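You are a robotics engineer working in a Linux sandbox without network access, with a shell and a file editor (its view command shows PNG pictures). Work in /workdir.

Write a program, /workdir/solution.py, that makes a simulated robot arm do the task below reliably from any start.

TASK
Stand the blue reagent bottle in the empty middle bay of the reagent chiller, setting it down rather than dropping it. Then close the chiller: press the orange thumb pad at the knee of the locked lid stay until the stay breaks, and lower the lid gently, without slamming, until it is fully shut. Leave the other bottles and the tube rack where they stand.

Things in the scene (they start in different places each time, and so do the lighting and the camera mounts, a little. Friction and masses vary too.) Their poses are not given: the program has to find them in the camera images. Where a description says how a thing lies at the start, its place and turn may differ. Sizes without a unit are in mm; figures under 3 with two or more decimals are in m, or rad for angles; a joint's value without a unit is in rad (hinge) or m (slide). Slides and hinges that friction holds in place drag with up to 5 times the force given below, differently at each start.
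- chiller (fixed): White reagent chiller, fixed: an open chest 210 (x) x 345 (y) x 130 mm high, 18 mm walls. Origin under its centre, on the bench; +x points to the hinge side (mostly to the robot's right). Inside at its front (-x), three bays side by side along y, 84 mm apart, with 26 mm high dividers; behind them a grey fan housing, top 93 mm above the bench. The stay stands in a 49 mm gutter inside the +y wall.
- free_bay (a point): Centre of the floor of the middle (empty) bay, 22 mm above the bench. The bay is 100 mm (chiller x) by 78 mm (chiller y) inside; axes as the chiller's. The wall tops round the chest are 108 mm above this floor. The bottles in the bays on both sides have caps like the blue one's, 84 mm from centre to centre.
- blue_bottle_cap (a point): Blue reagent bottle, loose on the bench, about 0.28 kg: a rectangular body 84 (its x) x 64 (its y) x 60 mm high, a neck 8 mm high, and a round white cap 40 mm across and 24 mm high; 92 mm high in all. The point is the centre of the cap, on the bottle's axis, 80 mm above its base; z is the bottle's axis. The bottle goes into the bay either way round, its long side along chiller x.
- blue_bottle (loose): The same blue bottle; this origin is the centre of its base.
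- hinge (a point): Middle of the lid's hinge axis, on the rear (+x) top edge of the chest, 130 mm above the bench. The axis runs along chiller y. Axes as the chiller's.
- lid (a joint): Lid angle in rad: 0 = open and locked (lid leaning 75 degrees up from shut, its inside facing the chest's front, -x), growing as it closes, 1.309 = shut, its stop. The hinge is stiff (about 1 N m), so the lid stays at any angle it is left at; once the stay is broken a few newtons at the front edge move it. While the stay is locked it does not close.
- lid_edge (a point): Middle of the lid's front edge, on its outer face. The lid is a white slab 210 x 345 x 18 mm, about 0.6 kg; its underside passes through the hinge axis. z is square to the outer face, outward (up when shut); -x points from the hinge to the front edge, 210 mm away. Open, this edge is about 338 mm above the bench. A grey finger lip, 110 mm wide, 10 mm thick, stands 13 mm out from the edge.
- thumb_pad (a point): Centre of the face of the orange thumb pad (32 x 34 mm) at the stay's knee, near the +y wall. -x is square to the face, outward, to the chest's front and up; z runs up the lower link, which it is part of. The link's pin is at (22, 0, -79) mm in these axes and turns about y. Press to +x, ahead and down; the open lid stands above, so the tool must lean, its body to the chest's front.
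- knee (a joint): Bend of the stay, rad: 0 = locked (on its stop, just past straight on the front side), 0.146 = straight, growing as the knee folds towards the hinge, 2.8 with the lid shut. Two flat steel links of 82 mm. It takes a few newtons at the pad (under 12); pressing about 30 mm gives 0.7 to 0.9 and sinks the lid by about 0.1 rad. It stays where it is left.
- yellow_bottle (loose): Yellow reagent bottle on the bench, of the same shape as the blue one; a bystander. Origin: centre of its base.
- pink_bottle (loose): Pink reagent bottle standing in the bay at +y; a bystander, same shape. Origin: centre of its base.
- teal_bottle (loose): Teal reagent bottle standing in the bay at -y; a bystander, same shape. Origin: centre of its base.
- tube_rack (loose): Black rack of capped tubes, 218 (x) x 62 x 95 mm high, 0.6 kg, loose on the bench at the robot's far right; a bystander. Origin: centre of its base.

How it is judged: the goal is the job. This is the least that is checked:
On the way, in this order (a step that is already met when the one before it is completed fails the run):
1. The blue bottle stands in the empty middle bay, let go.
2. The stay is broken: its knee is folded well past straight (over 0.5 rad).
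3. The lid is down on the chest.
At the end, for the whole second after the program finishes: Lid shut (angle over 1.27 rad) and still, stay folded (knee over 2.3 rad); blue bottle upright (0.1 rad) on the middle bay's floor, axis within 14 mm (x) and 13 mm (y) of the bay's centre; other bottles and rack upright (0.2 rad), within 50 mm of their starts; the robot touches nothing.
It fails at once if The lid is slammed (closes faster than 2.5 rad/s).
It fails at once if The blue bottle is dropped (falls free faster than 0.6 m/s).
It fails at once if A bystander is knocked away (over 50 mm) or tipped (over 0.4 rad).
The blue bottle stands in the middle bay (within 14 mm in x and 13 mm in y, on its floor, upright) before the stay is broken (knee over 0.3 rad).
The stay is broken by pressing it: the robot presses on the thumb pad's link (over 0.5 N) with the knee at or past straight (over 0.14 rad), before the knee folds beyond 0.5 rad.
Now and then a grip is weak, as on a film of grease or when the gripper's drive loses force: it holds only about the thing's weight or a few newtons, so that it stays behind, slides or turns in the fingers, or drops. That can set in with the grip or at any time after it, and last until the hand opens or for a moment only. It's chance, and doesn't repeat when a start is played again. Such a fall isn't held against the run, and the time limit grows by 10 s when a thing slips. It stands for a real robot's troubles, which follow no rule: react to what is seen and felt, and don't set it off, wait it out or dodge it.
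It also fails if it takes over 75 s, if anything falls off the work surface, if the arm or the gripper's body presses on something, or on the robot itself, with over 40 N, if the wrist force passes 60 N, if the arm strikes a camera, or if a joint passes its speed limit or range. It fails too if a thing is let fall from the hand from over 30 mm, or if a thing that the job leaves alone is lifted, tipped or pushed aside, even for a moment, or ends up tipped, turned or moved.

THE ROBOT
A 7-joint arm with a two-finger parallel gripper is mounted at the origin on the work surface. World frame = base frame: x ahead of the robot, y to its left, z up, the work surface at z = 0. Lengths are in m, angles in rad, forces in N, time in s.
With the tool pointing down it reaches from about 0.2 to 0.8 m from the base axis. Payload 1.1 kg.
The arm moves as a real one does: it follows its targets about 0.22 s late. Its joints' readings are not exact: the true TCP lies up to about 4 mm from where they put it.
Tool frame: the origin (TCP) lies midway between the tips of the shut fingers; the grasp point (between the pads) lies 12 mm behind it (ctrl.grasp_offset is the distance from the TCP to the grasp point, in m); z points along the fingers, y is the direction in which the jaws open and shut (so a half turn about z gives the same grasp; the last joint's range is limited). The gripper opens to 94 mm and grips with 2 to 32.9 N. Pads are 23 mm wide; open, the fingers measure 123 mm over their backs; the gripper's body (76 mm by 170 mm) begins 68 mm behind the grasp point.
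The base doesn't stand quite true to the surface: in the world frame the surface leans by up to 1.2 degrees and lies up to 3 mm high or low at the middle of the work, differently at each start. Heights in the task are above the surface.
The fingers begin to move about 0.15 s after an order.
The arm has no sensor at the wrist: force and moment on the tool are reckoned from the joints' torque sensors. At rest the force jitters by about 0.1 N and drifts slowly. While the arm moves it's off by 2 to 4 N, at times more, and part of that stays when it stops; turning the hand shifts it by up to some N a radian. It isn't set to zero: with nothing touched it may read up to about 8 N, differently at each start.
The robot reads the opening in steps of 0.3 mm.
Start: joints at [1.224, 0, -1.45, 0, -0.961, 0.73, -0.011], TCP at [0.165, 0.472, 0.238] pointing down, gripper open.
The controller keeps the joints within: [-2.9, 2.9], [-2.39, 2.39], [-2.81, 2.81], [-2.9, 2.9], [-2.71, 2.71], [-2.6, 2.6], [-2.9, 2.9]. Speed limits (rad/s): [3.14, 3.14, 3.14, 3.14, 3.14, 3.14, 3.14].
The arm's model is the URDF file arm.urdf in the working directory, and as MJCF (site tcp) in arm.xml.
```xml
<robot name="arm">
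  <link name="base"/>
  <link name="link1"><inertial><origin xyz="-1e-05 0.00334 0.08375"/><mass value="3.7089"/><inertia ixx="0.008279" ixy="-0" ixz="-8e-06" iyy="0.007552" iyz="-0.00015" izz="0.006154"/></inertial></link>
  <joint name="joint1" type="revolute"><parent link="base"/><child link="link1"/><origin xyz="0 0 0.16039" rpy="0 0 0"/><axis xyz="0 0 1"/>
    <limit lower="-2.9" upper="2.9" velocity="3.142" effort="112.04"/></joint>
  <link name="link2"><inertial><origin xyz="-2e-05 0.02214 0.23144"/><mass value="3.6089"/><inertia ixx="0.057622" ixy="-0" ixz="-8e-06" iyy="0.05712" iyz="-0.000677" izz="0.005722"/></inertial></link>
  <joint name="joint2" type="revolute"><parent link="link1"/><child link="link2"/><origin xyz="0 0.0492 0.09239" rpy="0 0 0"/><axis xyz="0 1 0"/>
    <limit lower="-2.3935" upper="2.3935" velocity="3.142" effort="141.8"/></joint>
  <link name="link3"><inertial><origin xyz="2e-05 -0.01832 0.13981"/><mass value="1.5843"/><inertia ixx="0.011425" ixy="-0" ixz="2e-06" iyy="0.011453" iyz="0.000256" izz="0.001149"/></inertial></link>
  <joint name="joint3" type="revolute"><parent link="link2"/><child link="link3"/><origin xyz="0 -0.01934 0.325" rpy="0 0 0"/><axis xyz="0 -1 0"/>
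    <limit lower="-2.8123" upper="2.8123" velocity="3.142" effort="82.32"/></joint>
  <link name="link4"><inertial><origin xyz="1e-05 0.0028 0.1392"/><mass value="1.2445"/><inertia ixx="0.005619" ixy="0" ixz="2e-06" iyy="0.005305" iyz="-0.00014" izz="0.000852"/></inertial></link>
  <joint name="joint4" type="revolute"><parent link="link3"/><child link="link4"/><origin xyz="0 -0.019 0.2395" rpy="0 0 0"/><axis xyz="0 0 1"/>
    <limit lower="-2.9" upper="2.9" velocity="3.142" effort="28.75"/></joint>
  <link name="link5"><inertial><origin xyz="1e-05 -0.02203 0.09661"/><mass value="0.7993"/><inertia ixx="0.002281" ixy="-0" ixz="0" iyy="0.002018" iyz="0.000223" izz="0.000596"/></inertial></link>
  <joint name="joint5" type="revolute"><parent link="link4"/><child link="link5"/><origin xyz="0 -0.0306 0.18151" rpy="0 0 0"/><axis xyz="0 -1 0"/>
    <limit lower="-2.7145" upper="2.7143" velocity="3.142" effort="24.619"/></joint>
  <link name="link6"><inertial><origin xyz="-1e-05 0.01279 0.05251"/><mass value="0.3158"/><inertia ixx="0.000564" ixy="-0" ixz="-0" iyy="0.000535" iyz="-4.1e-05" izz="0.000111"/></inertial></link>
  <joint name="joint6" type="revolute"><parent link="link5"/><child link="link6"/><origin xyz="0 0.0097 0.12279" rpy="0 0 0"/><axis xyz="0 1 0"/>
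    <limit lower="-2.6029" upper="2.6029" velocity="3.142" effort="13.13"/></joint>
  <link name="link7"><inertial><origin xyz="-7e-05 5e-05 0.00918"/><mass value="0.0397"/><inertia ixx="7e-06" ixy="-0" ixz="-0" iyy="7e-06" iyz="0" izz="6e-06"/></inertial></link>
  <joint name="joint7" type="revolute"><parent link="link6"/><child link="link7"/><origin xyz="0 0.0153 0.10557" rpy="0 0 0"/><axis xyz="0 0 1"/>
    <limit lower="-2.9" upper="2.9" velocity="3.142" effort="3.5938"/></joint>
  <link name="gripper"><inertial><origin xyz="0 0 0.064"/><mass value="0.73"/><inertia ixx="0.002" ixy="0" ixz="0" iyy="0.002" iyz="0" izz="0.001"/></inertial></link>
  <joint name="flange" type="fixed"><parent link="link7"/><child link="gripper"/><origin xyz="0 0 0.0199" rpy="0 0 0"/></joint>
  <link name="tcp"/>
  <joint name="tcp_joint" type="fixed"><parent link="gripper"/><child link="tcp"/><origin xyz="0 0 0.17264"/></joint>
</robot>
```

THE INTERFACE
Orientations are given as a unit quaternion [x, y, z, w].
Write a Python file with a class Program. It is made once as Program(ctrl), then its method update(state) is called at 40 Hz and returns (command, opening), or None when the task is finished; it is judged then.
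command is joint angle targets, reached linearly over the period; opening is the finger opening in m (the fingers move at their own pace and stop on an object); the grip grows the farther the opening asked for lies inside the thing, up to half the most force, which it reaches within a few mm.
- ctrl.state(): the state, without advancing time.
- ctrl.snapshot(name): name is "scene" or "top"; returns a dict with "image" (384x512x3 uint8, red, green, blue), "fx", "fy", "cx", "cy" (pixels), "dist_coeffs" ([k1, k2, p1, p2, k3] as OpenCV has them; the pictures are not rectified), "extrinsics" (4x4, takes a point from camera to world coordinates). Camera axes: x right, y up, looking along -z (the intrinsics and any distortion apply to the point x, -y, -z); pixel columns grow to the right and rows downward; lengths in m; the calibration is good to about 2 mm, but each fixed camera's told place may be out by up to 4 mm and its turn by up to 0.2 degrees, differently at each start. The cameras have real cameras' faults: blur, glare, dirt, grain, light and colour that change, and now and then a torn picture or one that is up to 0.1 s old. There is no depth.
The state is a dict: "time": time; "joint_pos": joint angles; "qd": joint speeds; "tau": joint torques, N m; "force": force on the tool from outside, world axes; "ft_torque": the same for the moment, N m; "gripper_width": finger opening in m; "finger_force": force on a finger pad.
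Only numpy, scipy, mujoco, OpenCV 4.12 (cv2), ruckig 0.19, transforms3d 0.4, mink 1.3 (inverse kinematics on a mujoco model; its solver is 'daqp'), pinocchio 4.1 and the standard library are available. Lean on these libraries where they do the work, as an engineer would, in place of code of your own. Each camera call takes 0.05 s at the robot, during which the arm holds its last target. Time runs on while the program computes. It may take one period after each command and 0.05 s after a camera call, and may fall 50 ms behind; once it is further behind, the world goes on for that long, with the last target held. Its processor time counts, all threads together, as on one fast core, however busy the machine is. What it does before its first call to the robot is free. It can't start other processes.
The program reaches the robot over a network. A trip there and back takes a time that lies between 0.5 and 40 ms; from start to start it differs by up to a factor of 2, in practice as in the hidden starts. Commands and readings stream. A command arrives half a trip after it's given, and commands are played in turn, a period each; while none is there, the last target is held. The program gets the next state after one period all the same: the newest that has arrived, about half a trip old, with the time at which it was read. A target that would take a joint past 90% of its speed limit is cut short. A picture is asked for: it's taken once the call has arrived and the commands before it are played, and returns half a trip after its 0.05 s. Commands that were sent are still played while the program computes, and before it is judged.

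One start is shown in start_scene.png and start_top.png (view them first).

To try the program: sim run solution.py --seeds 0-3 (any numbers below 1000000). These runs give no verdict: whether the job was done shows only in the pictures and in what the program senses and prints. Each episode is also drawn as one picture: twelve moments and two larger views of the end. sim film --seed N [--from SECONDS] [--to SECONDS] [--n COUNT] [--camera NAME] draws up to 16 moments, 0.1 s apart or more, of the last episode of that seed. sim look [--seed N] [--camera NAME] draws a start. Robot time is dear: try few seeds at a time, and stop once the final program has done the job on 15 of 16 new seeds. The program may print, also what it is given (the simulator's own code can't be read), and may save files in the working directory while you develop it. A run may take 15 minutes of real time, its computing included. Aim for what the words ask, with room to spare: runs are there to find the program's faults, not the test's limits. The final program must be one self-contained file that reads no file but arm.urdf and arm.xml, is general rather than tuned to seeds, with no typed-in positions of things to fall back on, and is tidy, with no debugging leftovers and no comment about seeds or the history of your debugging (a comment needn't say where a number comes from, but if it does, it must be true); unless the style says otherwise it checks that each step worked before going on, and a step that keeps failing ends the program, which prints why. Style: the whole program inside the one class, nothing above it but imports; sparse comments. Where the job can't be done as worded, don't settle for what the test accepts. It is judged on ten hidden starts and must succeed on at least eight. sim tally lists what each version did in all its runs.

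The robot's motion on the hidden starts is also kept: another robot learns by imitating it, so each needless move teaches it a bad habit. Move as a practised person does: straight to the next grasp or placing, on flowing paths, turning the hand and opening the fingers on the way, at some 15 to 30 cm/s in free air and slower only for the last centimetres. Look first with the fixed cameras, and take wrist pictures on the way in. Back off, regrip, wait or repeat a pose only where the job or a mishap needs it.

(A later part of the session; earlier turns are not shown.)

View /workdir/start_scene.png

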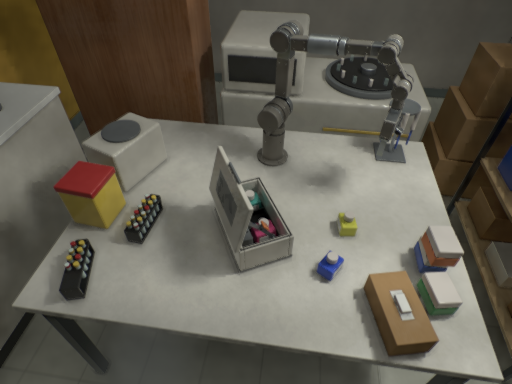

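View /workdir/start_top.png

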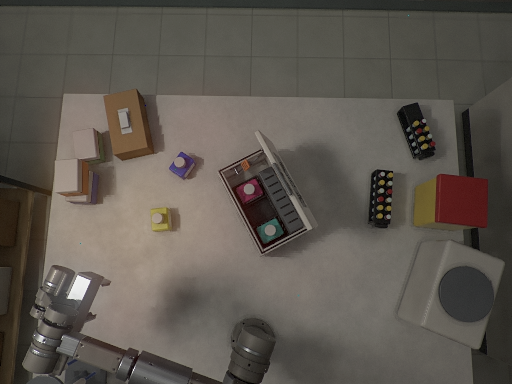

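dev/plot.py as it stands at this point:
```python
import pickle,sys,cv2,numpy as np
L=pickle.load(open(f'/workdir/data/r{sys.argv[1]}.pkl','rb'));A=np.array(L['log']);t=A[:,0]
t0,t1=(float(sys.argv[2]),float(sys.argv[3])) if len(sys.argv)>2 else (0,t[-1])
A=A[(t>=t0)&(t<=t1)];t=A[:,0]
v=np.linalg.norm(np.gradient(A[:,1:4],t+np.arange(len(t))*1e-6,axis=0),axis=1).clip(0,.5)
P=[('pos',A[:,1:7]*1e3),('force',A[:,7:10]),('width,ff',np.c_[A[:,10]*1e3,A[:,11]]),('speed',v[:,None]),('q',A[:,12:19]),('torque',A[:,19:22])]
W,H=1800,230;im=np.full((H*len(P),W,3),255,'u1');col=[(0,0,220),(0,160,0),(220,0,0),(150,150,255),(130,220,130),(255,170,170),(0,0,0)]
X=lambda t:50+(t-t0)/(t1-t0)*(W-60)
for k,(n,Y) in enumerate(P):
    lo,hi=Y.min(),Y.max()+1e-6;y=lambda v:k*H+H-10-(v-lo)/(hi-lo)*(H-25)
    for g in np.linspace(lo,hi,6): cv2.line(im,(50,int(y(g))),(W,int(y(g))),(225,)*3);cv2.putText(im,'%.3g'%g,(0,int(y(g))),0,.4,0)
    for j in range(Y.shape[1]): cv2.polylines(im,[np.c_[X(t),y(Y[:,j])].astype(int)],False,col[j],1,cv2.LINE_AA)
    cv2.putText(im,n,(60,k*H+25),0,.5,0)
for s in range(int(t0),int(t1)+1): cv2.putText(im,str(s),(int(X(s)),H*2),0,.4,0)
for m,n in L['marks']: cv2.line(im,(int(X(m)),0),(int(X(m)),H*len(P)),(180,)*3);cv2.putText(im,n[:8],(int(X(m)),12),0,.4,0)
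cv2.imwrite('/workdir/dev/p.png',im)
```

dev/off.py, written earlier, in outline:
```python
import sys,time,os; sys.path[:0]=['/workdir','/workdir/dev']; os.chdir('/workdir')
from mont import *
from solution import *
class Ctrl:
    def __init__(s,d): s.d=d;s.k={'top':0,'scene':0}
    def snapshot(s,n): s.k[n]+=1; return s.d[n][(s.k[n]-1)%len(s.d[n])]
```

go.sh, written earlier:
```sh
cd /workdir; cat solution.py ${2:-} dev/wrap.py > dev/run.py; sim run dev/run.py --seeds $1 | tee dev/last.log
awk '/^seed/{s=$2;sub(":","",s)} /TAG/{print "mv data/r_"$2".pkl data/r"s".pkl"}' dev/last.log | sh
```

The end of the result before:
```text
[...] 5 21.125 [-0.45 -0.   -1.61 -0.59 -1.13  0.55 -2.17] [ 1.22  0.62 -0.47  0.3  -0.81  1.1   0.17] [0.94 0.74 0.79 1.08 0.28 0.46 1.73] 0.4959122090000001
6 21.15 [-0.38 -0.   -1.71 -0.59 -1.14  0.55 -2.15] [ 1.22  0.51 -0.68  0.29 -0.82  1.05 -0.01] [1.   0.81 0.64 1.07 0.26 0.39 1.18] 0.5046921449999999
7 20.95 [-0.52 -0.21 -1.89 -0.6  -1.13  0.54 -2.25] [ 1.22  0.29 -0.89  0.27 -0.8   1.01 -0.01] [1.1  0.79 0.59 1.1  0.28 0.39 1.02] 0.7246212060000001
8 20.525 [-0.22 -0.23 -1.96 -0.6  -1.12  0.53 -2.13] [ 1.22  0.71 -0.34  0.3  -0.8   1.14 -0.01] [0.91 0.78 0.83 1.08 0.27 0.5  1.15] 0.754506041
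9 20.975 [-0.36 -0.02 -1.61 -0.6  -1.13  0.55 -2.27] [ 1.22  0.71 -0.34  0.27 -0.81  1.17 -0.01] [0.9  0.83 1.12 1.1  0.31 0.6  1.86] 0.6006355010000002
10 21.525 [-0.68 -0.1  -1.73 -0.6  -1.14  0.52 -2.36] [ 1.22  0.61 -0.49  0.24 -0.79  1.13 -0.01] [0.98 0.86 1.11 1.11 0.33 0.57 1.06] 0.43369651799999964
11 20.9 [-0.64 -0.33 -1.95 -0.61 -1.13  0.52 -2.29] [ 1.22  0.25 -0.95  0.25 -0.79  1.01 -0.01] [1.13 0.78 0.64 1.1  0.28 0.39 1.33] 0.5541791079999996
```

```bash
cd /workdir; time bash dev/go.sh 0-1; python dev/plot.py 1; ls pics
```

```text
seed 0: ran (23.01 s, 0.07 s of it while the program computed)
  peaks (forces smoothed over 0.04 s; joint_speed as a share of its limit): {'wrist_N': 16.29, 'joint_speed': 0.32}
  printed:
    0.00 reach [-643.6 -230.   230. ] [-0.9  1.5 -1.9] 94.1
    2.75 close [-471.2   99.2   77.5] [ 3.8  4.1 -2.7] 72.1
    3.75 carry [-471.1   99.6   72.1] [4.5 4.8 1. ] 39.5
    6.90 hover [-31.7 -23.9 210.9] [ 7.5 -0.5 -4.7] 39.5
    8.95 down True [-30.2 -24.2  93.1] [10.2 -3.9  6.4] 39.5
    9.85 open [-30.1 -23.6  93. ] [ 9.6 -0.5 -2. ] 62.0
    11.90 prepress [-18.1 128.  190.2] [8.2 0.9 0.4] 0.5
    13.80 pressed False [ 17.6 129.2 168.4] [-0.4 -4.1 14.3] 0.5
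    16.38 behind [ 88.3   0.  313.8] [ 8.  -0.9 -3.2] 0.5
    18.93 nearly False [-7.010e+01 -1.000e-01  1.689e+02] [12.7  0.3 -0.1] 0.5
    20.58 shut True [-7.560e+01  1.000e-01  1.447e+02] [ 7.3 -1.4 10. ] 0.5
    21.61 end [-7.600e+01  1.000e-01  2.035e+02] [ 7.9  0.4 -3.3] 0.5
    TAG 0.290128
seed 1: ran (22.88 s, 0.15 s of it while the program computed)
  peaks (forces smoothed over 0.04 s; joint_speed as a share of its limit): {'wrist_N': 17.38, 'joint_speed': 0.56}
  printed:
    0.00 reach [-587.1 -117.8  235.6] [ 1.6 -1.2 -0.5] 94.1
    3.01 close [-258.   140.4   77.1] [ 0.4 -3.3 -0.2] 72.1
    4.01 carry [-257.9  140.8   71.9] [ 0.5 -3.3  3.3] 39.5
    6.83 hover [-32.  -23.6 210. ] [-0.7  2.7 -3.2] 39.5
    8.92 down True [-30.6 -23.7  93.1] [-2.9  0.1  6.9] 39.5
    9.82 open [-30.3 -23.4  93. ] [-0.9  1.6  0.5] 62.0
    11.87 prepress [-15.3 126.5 189.5] [-1.3  1.1 -0.4] 0.5
    13.78 pressed False [ 15.  130.9 169.1] [-12.9  -0.8  12.6] 0.5
    16.35 behind [ 88.5   0.9 313.2] [ 0.5  1.7 -1. ] 0.5
    18.91 nearly False [-69.7  -1.6 169.9] [4.5 1.2 2.6] 0.5
    20.46 shut True [-75.4   0.3 146.6] [-2.6 -3.  12.7] 0.5
    21.48 end [-7.520e+01  2.000e-01  2.054e+02] [-0.7  1.9 -0.4] 0.5
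    TAG 0.297621
seed 0 drawn, picture: /workdir/pics/film_14_0.png
seed 1 drawn, picture: /workdir/pics/film_14_1.png
2 run
film_14_0.png
film_14_1.png
look_1.png
look_2.png

real	0m23.125s
user	0m0.041s
sys	0m0.011s
```

View /workdir/pics/film_14_1.png

View /workdir/dev/p.png

```bash
cd /workdir; cat > dev/shots.py <<'E'
from off import *
ims=[]
for s in sys.argv[1:]:
    L=pickle.load(open(f'data/r{s}.pkl','rb'))
    for name in ('scene','top'):
        row=[]
        for t,n,v,q in L['shots'][6:]:
            if n!=name: continue
            u,w=Program.project(dict(v,pose=L['cameras'][n]),np.array([-.02,0,.17])).astype(int)
            im=cv2.resize(v['image'][w-80:w+80,u-55:u+55,::-1],None,fx=3,fy=3,interpolation=cv2.INTER_CUBIC);cv2.putText(im,'%s %.1f'%(s,t),(3,15),0,.5,(0,255,0));row.append(im)
        ims+=row+[im*0]*(-len(row)%6)
cv2.imwrite('dev/z.png',mont(ims,6))
E
python dev/shots.py 0 1
```

View /workdir/dev/z.png

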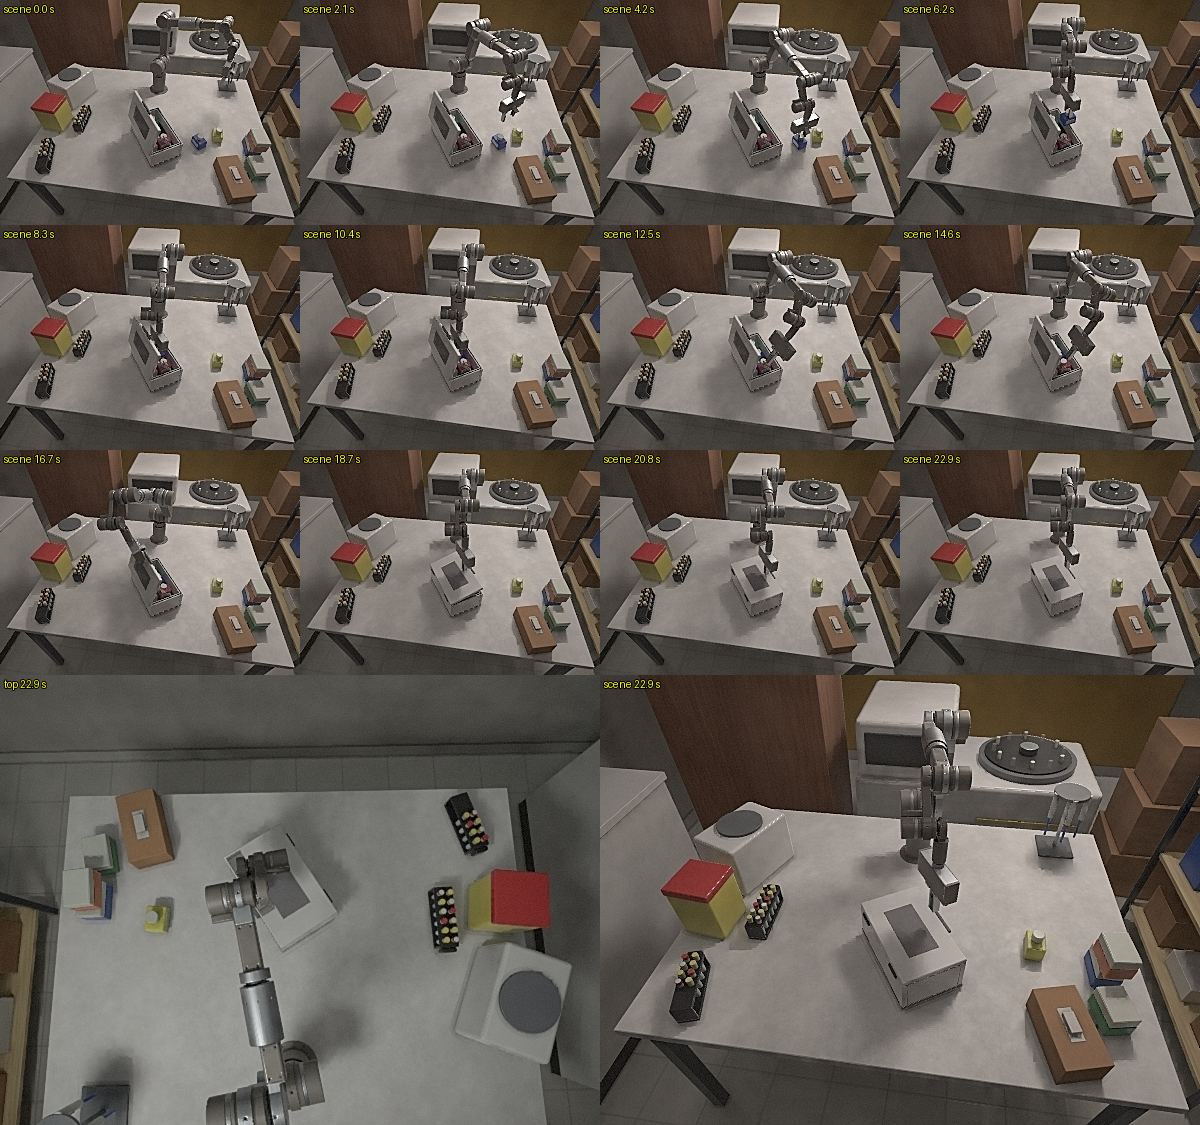

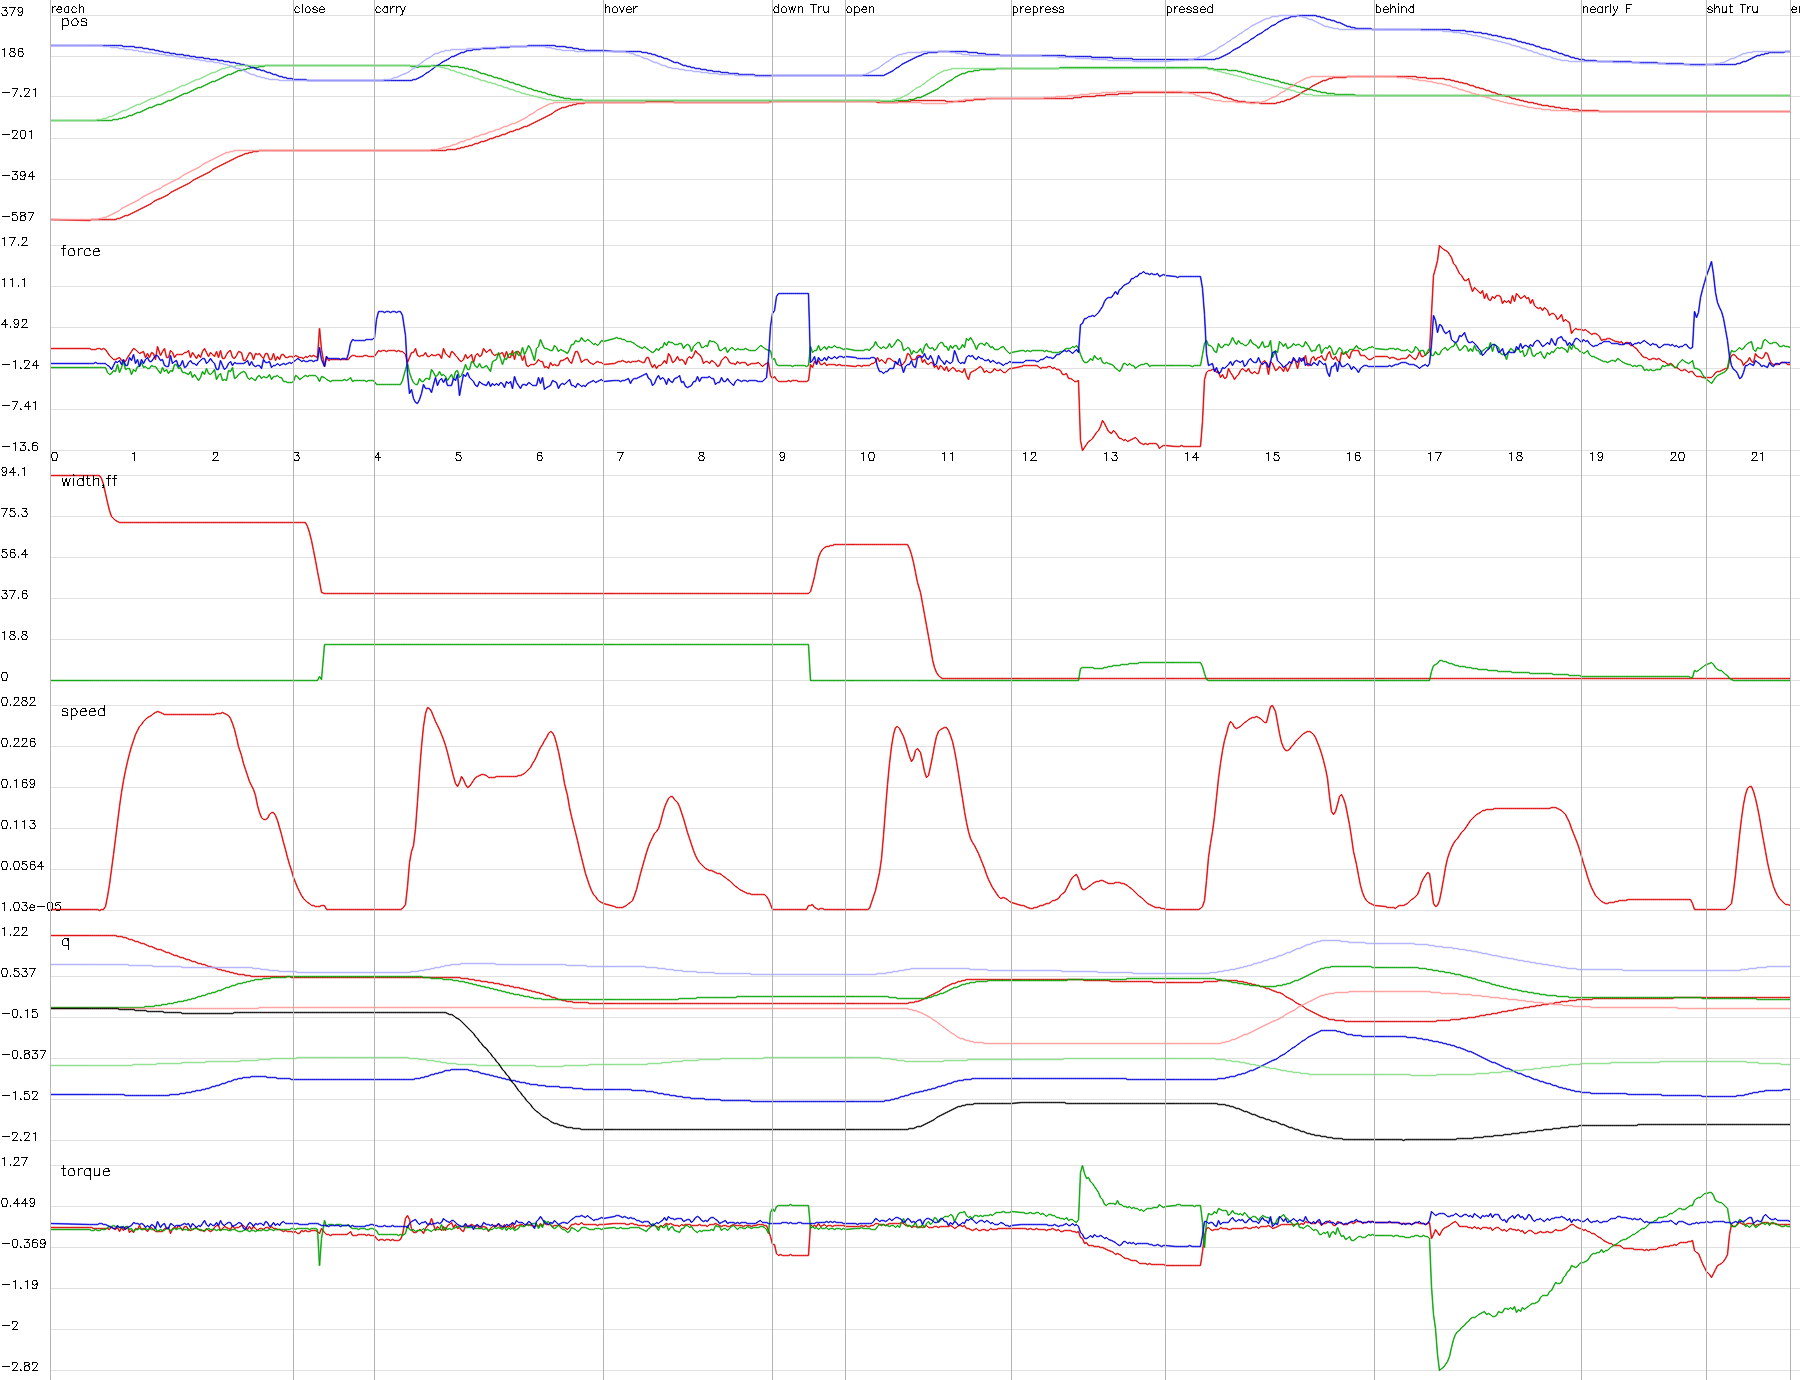

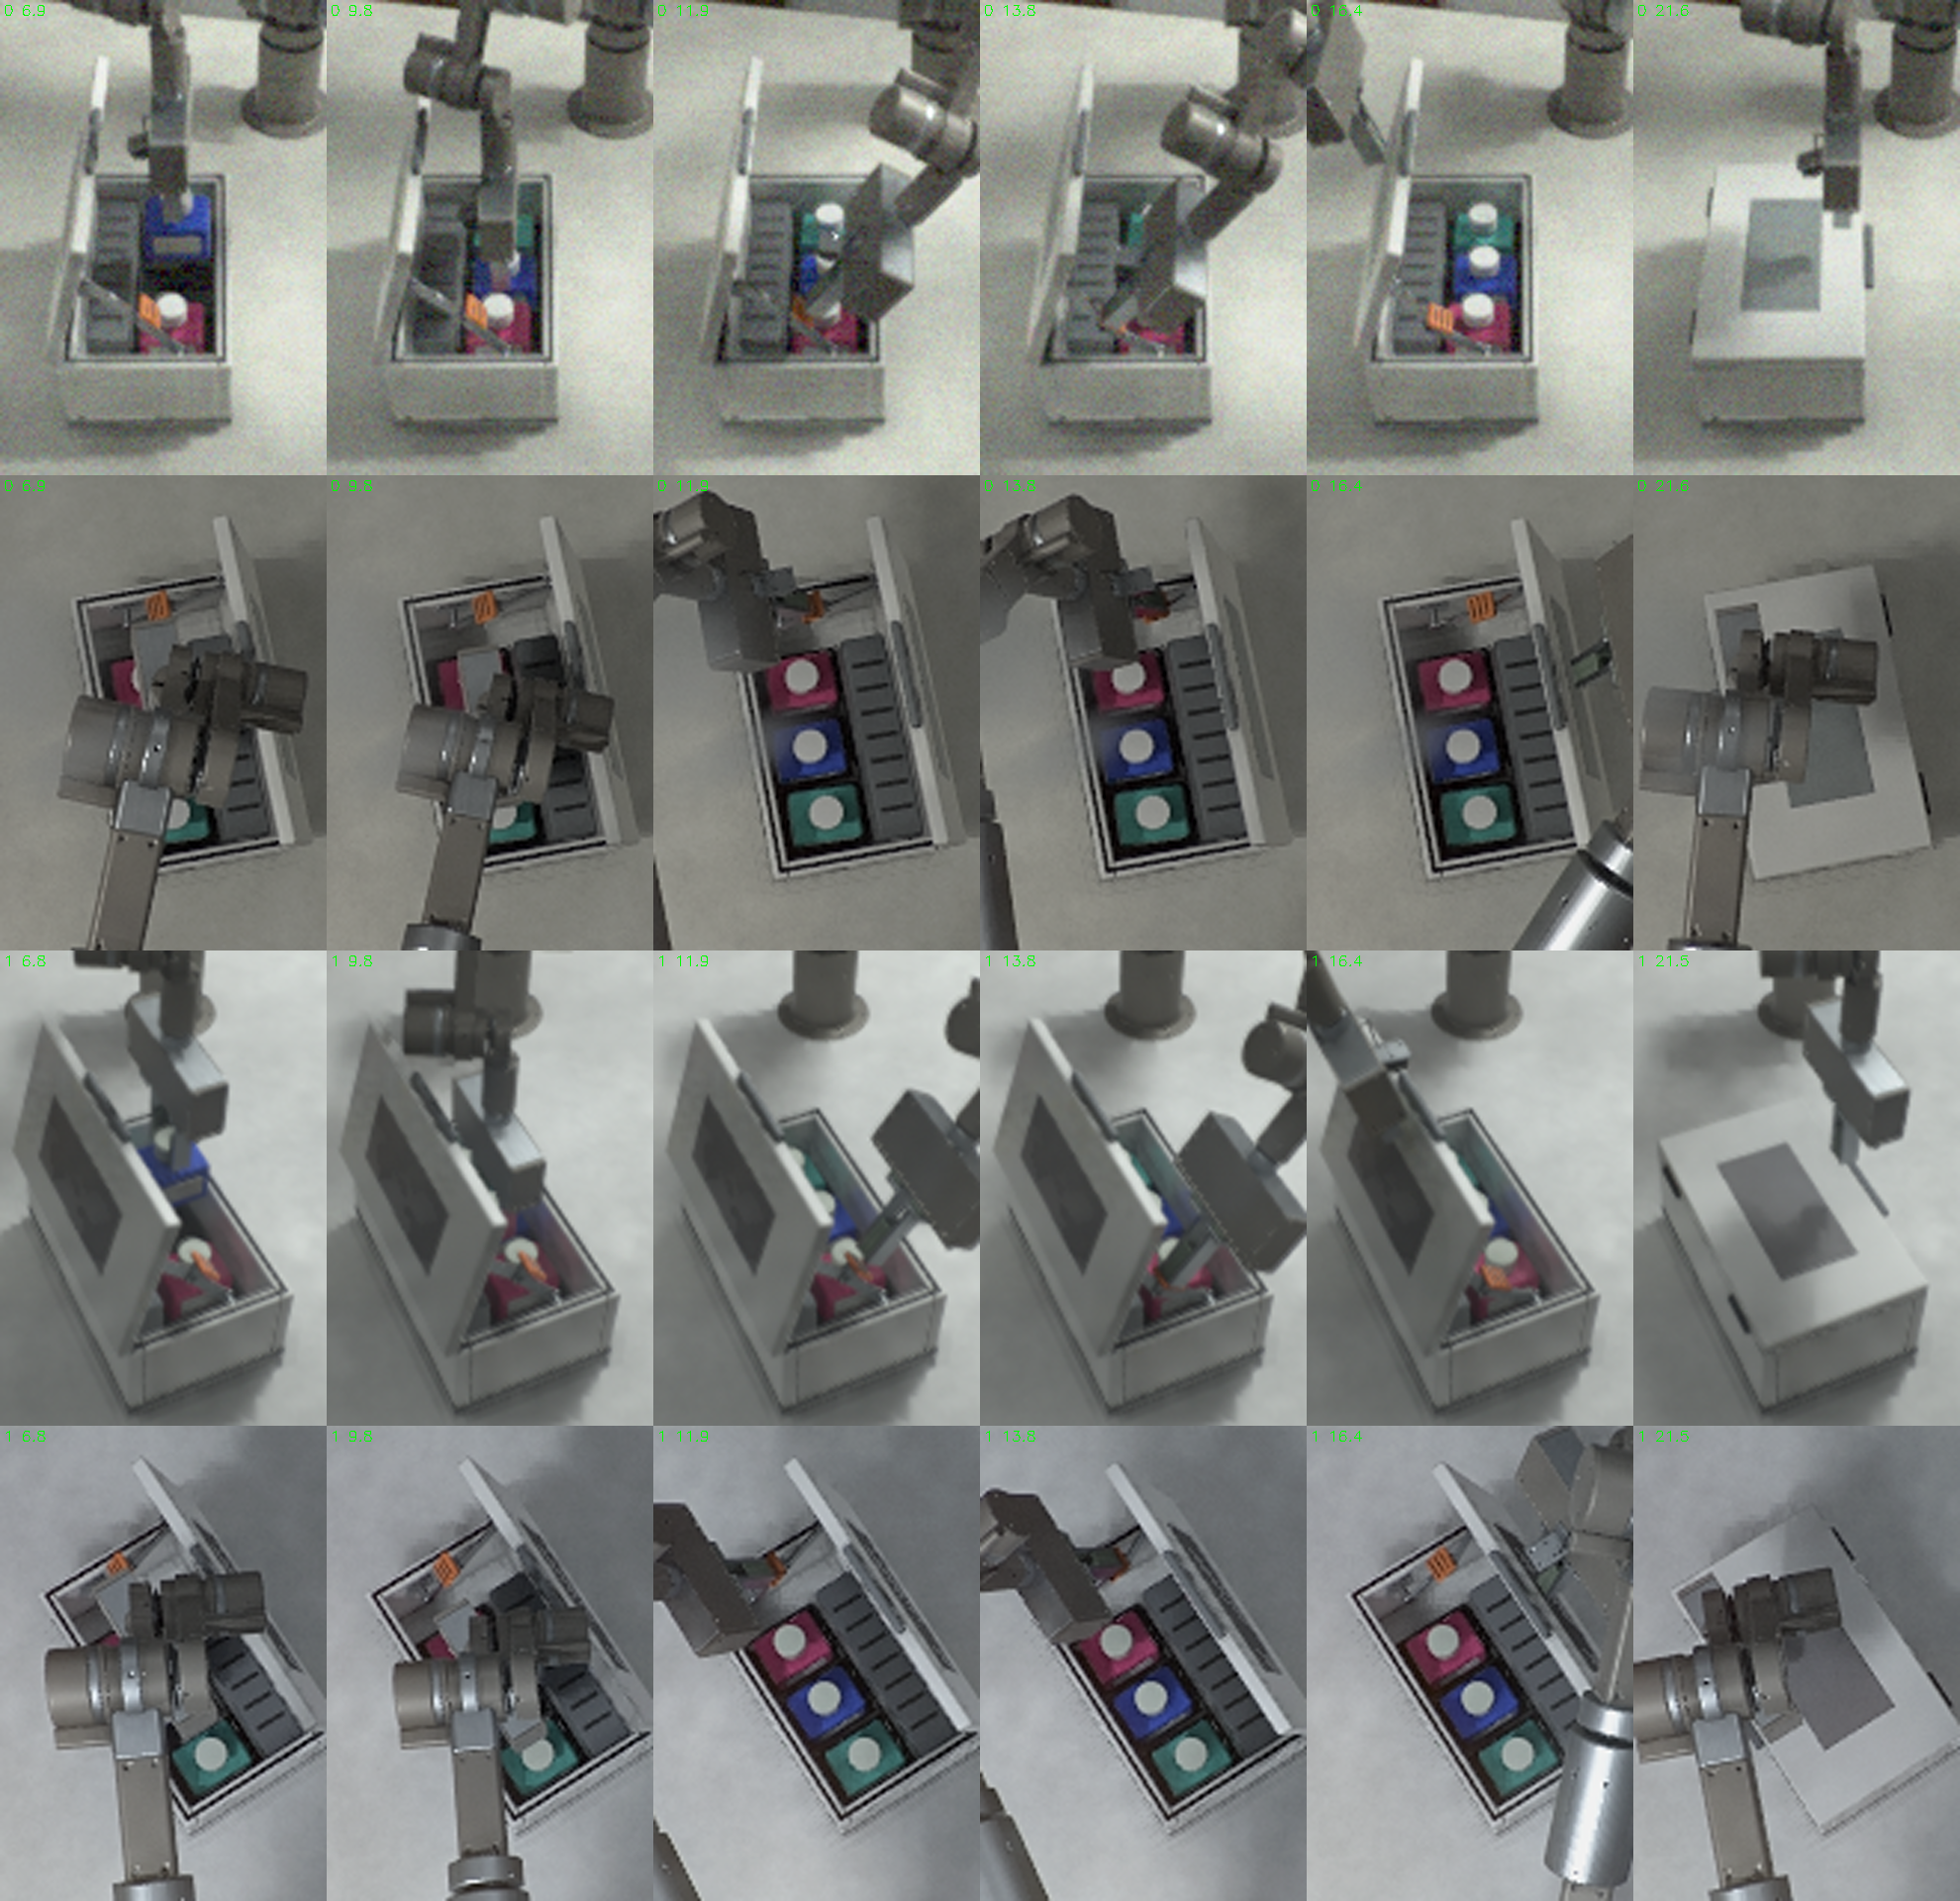

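```bash
cd /workdir; cat > dev/t1.py <<'E'
from off import *
for i in range(12):
    d=load(i)
    for n in ('top','scene'):
        I=np.array([cv2.GaussianBlur(s['image'].mean(2),(0,0),1) for s in d[n]]);I/=I.mean((1,2),keepdims=True);m=np.median(I,0)
        print(i,n,[round(100*np.abs(x-m).mean(1).max(),1).item() for x in I],end=' ')
    print()
ims=[]
for s in (0,1):
    L=pickle.load(open(f'data/r{s}.pkl','rb'));S=L['shots'][6:]
    for k,(n,sp) in ((1,('scene',(.006,.0015,.005,0,.05,.2))),(4,('top',(.01,.01,.002,.1,.1,.3)))):
        t,_,v,q=S[k];p=Program(Ctrl({n:[v]}));p.cameras=L['cameras'];p.chiller=L['chiller'];p.state={'joint_pos':q};V=p.look(n);H=p.hand()
        lid=p.apply(p.frame(p.HINGE,(0,1.309,0)),p.box((-.223,-.173,0),(0,.173,.018)))
        scr=[lid,p.apply(H,p.box((-.038,-.085,-.18),(.038,.085,-.08))),p.apply(H,p.box((-.012,-.036,-.08),(.012,.036,0)))]
        G=p.frame(H[:3,3]-(0,0,.0708)) if k==1 else p.frame(p.BAY)
        t=time.process_time();B,e=p.fit_bottle([pa:=p.patch(V,G,scr)],G,sp);print(s,n,G[:3,3]*1e3,B[:3,3]*1e3,np.degrees(Rotation.from_matrix(B[:3,:3]).as_rotvec()),'%.3f'%e,len(pa[1]),time.process_time()-t)
        ims.append(overlay(p,V,B,8))
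cv2.imwrite('dev/z.png',mont(ims,4))
E
python dev/t1.py; sim film --seed 1 --from 15 --to 18 --n 8
```

View /workdir/dev/z.png

```text
0 top [0.2, 0.2, 0.2, 0.2] 0 scene [15.6, 8.7, 7.4, 15.3] 
1 top [0.2, 0.2, 0.2, 0.2] 1 scene [4.9, 1.5, 3.1, 1.3] 
2 top [4.5, 2.8, 2.9, 4.2] 2 scene [3.7, 1.4, 2.2, 1.0] 
3 top [0.6, 0.6, 0.4, 0.7] 3 scene [4.2, 1.8, 2.0, 3.9] 
4 top [7.6, 3.6, 3.6, 7.4] 4 scene [8.7, 4.6, 4.1, 8.9] 
5 top [0.2, 0.2, 0.2, 0.2] 5 scene [3.2, 2.6, 2.7, 3.0] 
6 top [6.1, 3.5, 3.6, 6.3] 6 scene [1.0, 0.9, 0.9, 0.9] 
7 top [1.0, 0.6, 0.6, 1.1] 7 scene [1.8, 0.8, 0.8, 2.0] 
8 top [11.3, 5.6, 5.4, 11.5] 8 scene [0.4, 0.5, 0.0, 0.0] 
9 top [1.4, 1.6, 1.9, 1.8] 9 scene [0.5, 0.4, 0.5, 0.4] 
10 top [0.3, 0.3, 0.3, 0.3] 10 scene [0.3, 0.5, 0.4, 0.3] 
11 top [20.2, 11.8, 12.3, 21.0] 11 scene [0.1, 0.1, 0.1, 0.1] 
0 scene [-31.7 -23.9 140.1] [-36.  -24.5 141.5] [ 0.  -0.9 -1. ] 0.177 1135 0.026390673999999947
0 top [-31. -24.  22.] [-31.5 -19.8  21. ] [ 1.8 -1.5 -0.6] 0.141 1649 0.03800133499999969
1 scene [-32.  -23.6 139.2] [-36.3 -24.6 145.6] [ 0.   3.1 -8.6] 0.117 351 0.02551582699999999
1 top [-31. -24.  22.] [-39.8 -29.1  22.5] [-3.7  5.3  0.3] 0.065 1649 0.053120046999999726
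picture: /workdir/pics/part_0_1.png
```

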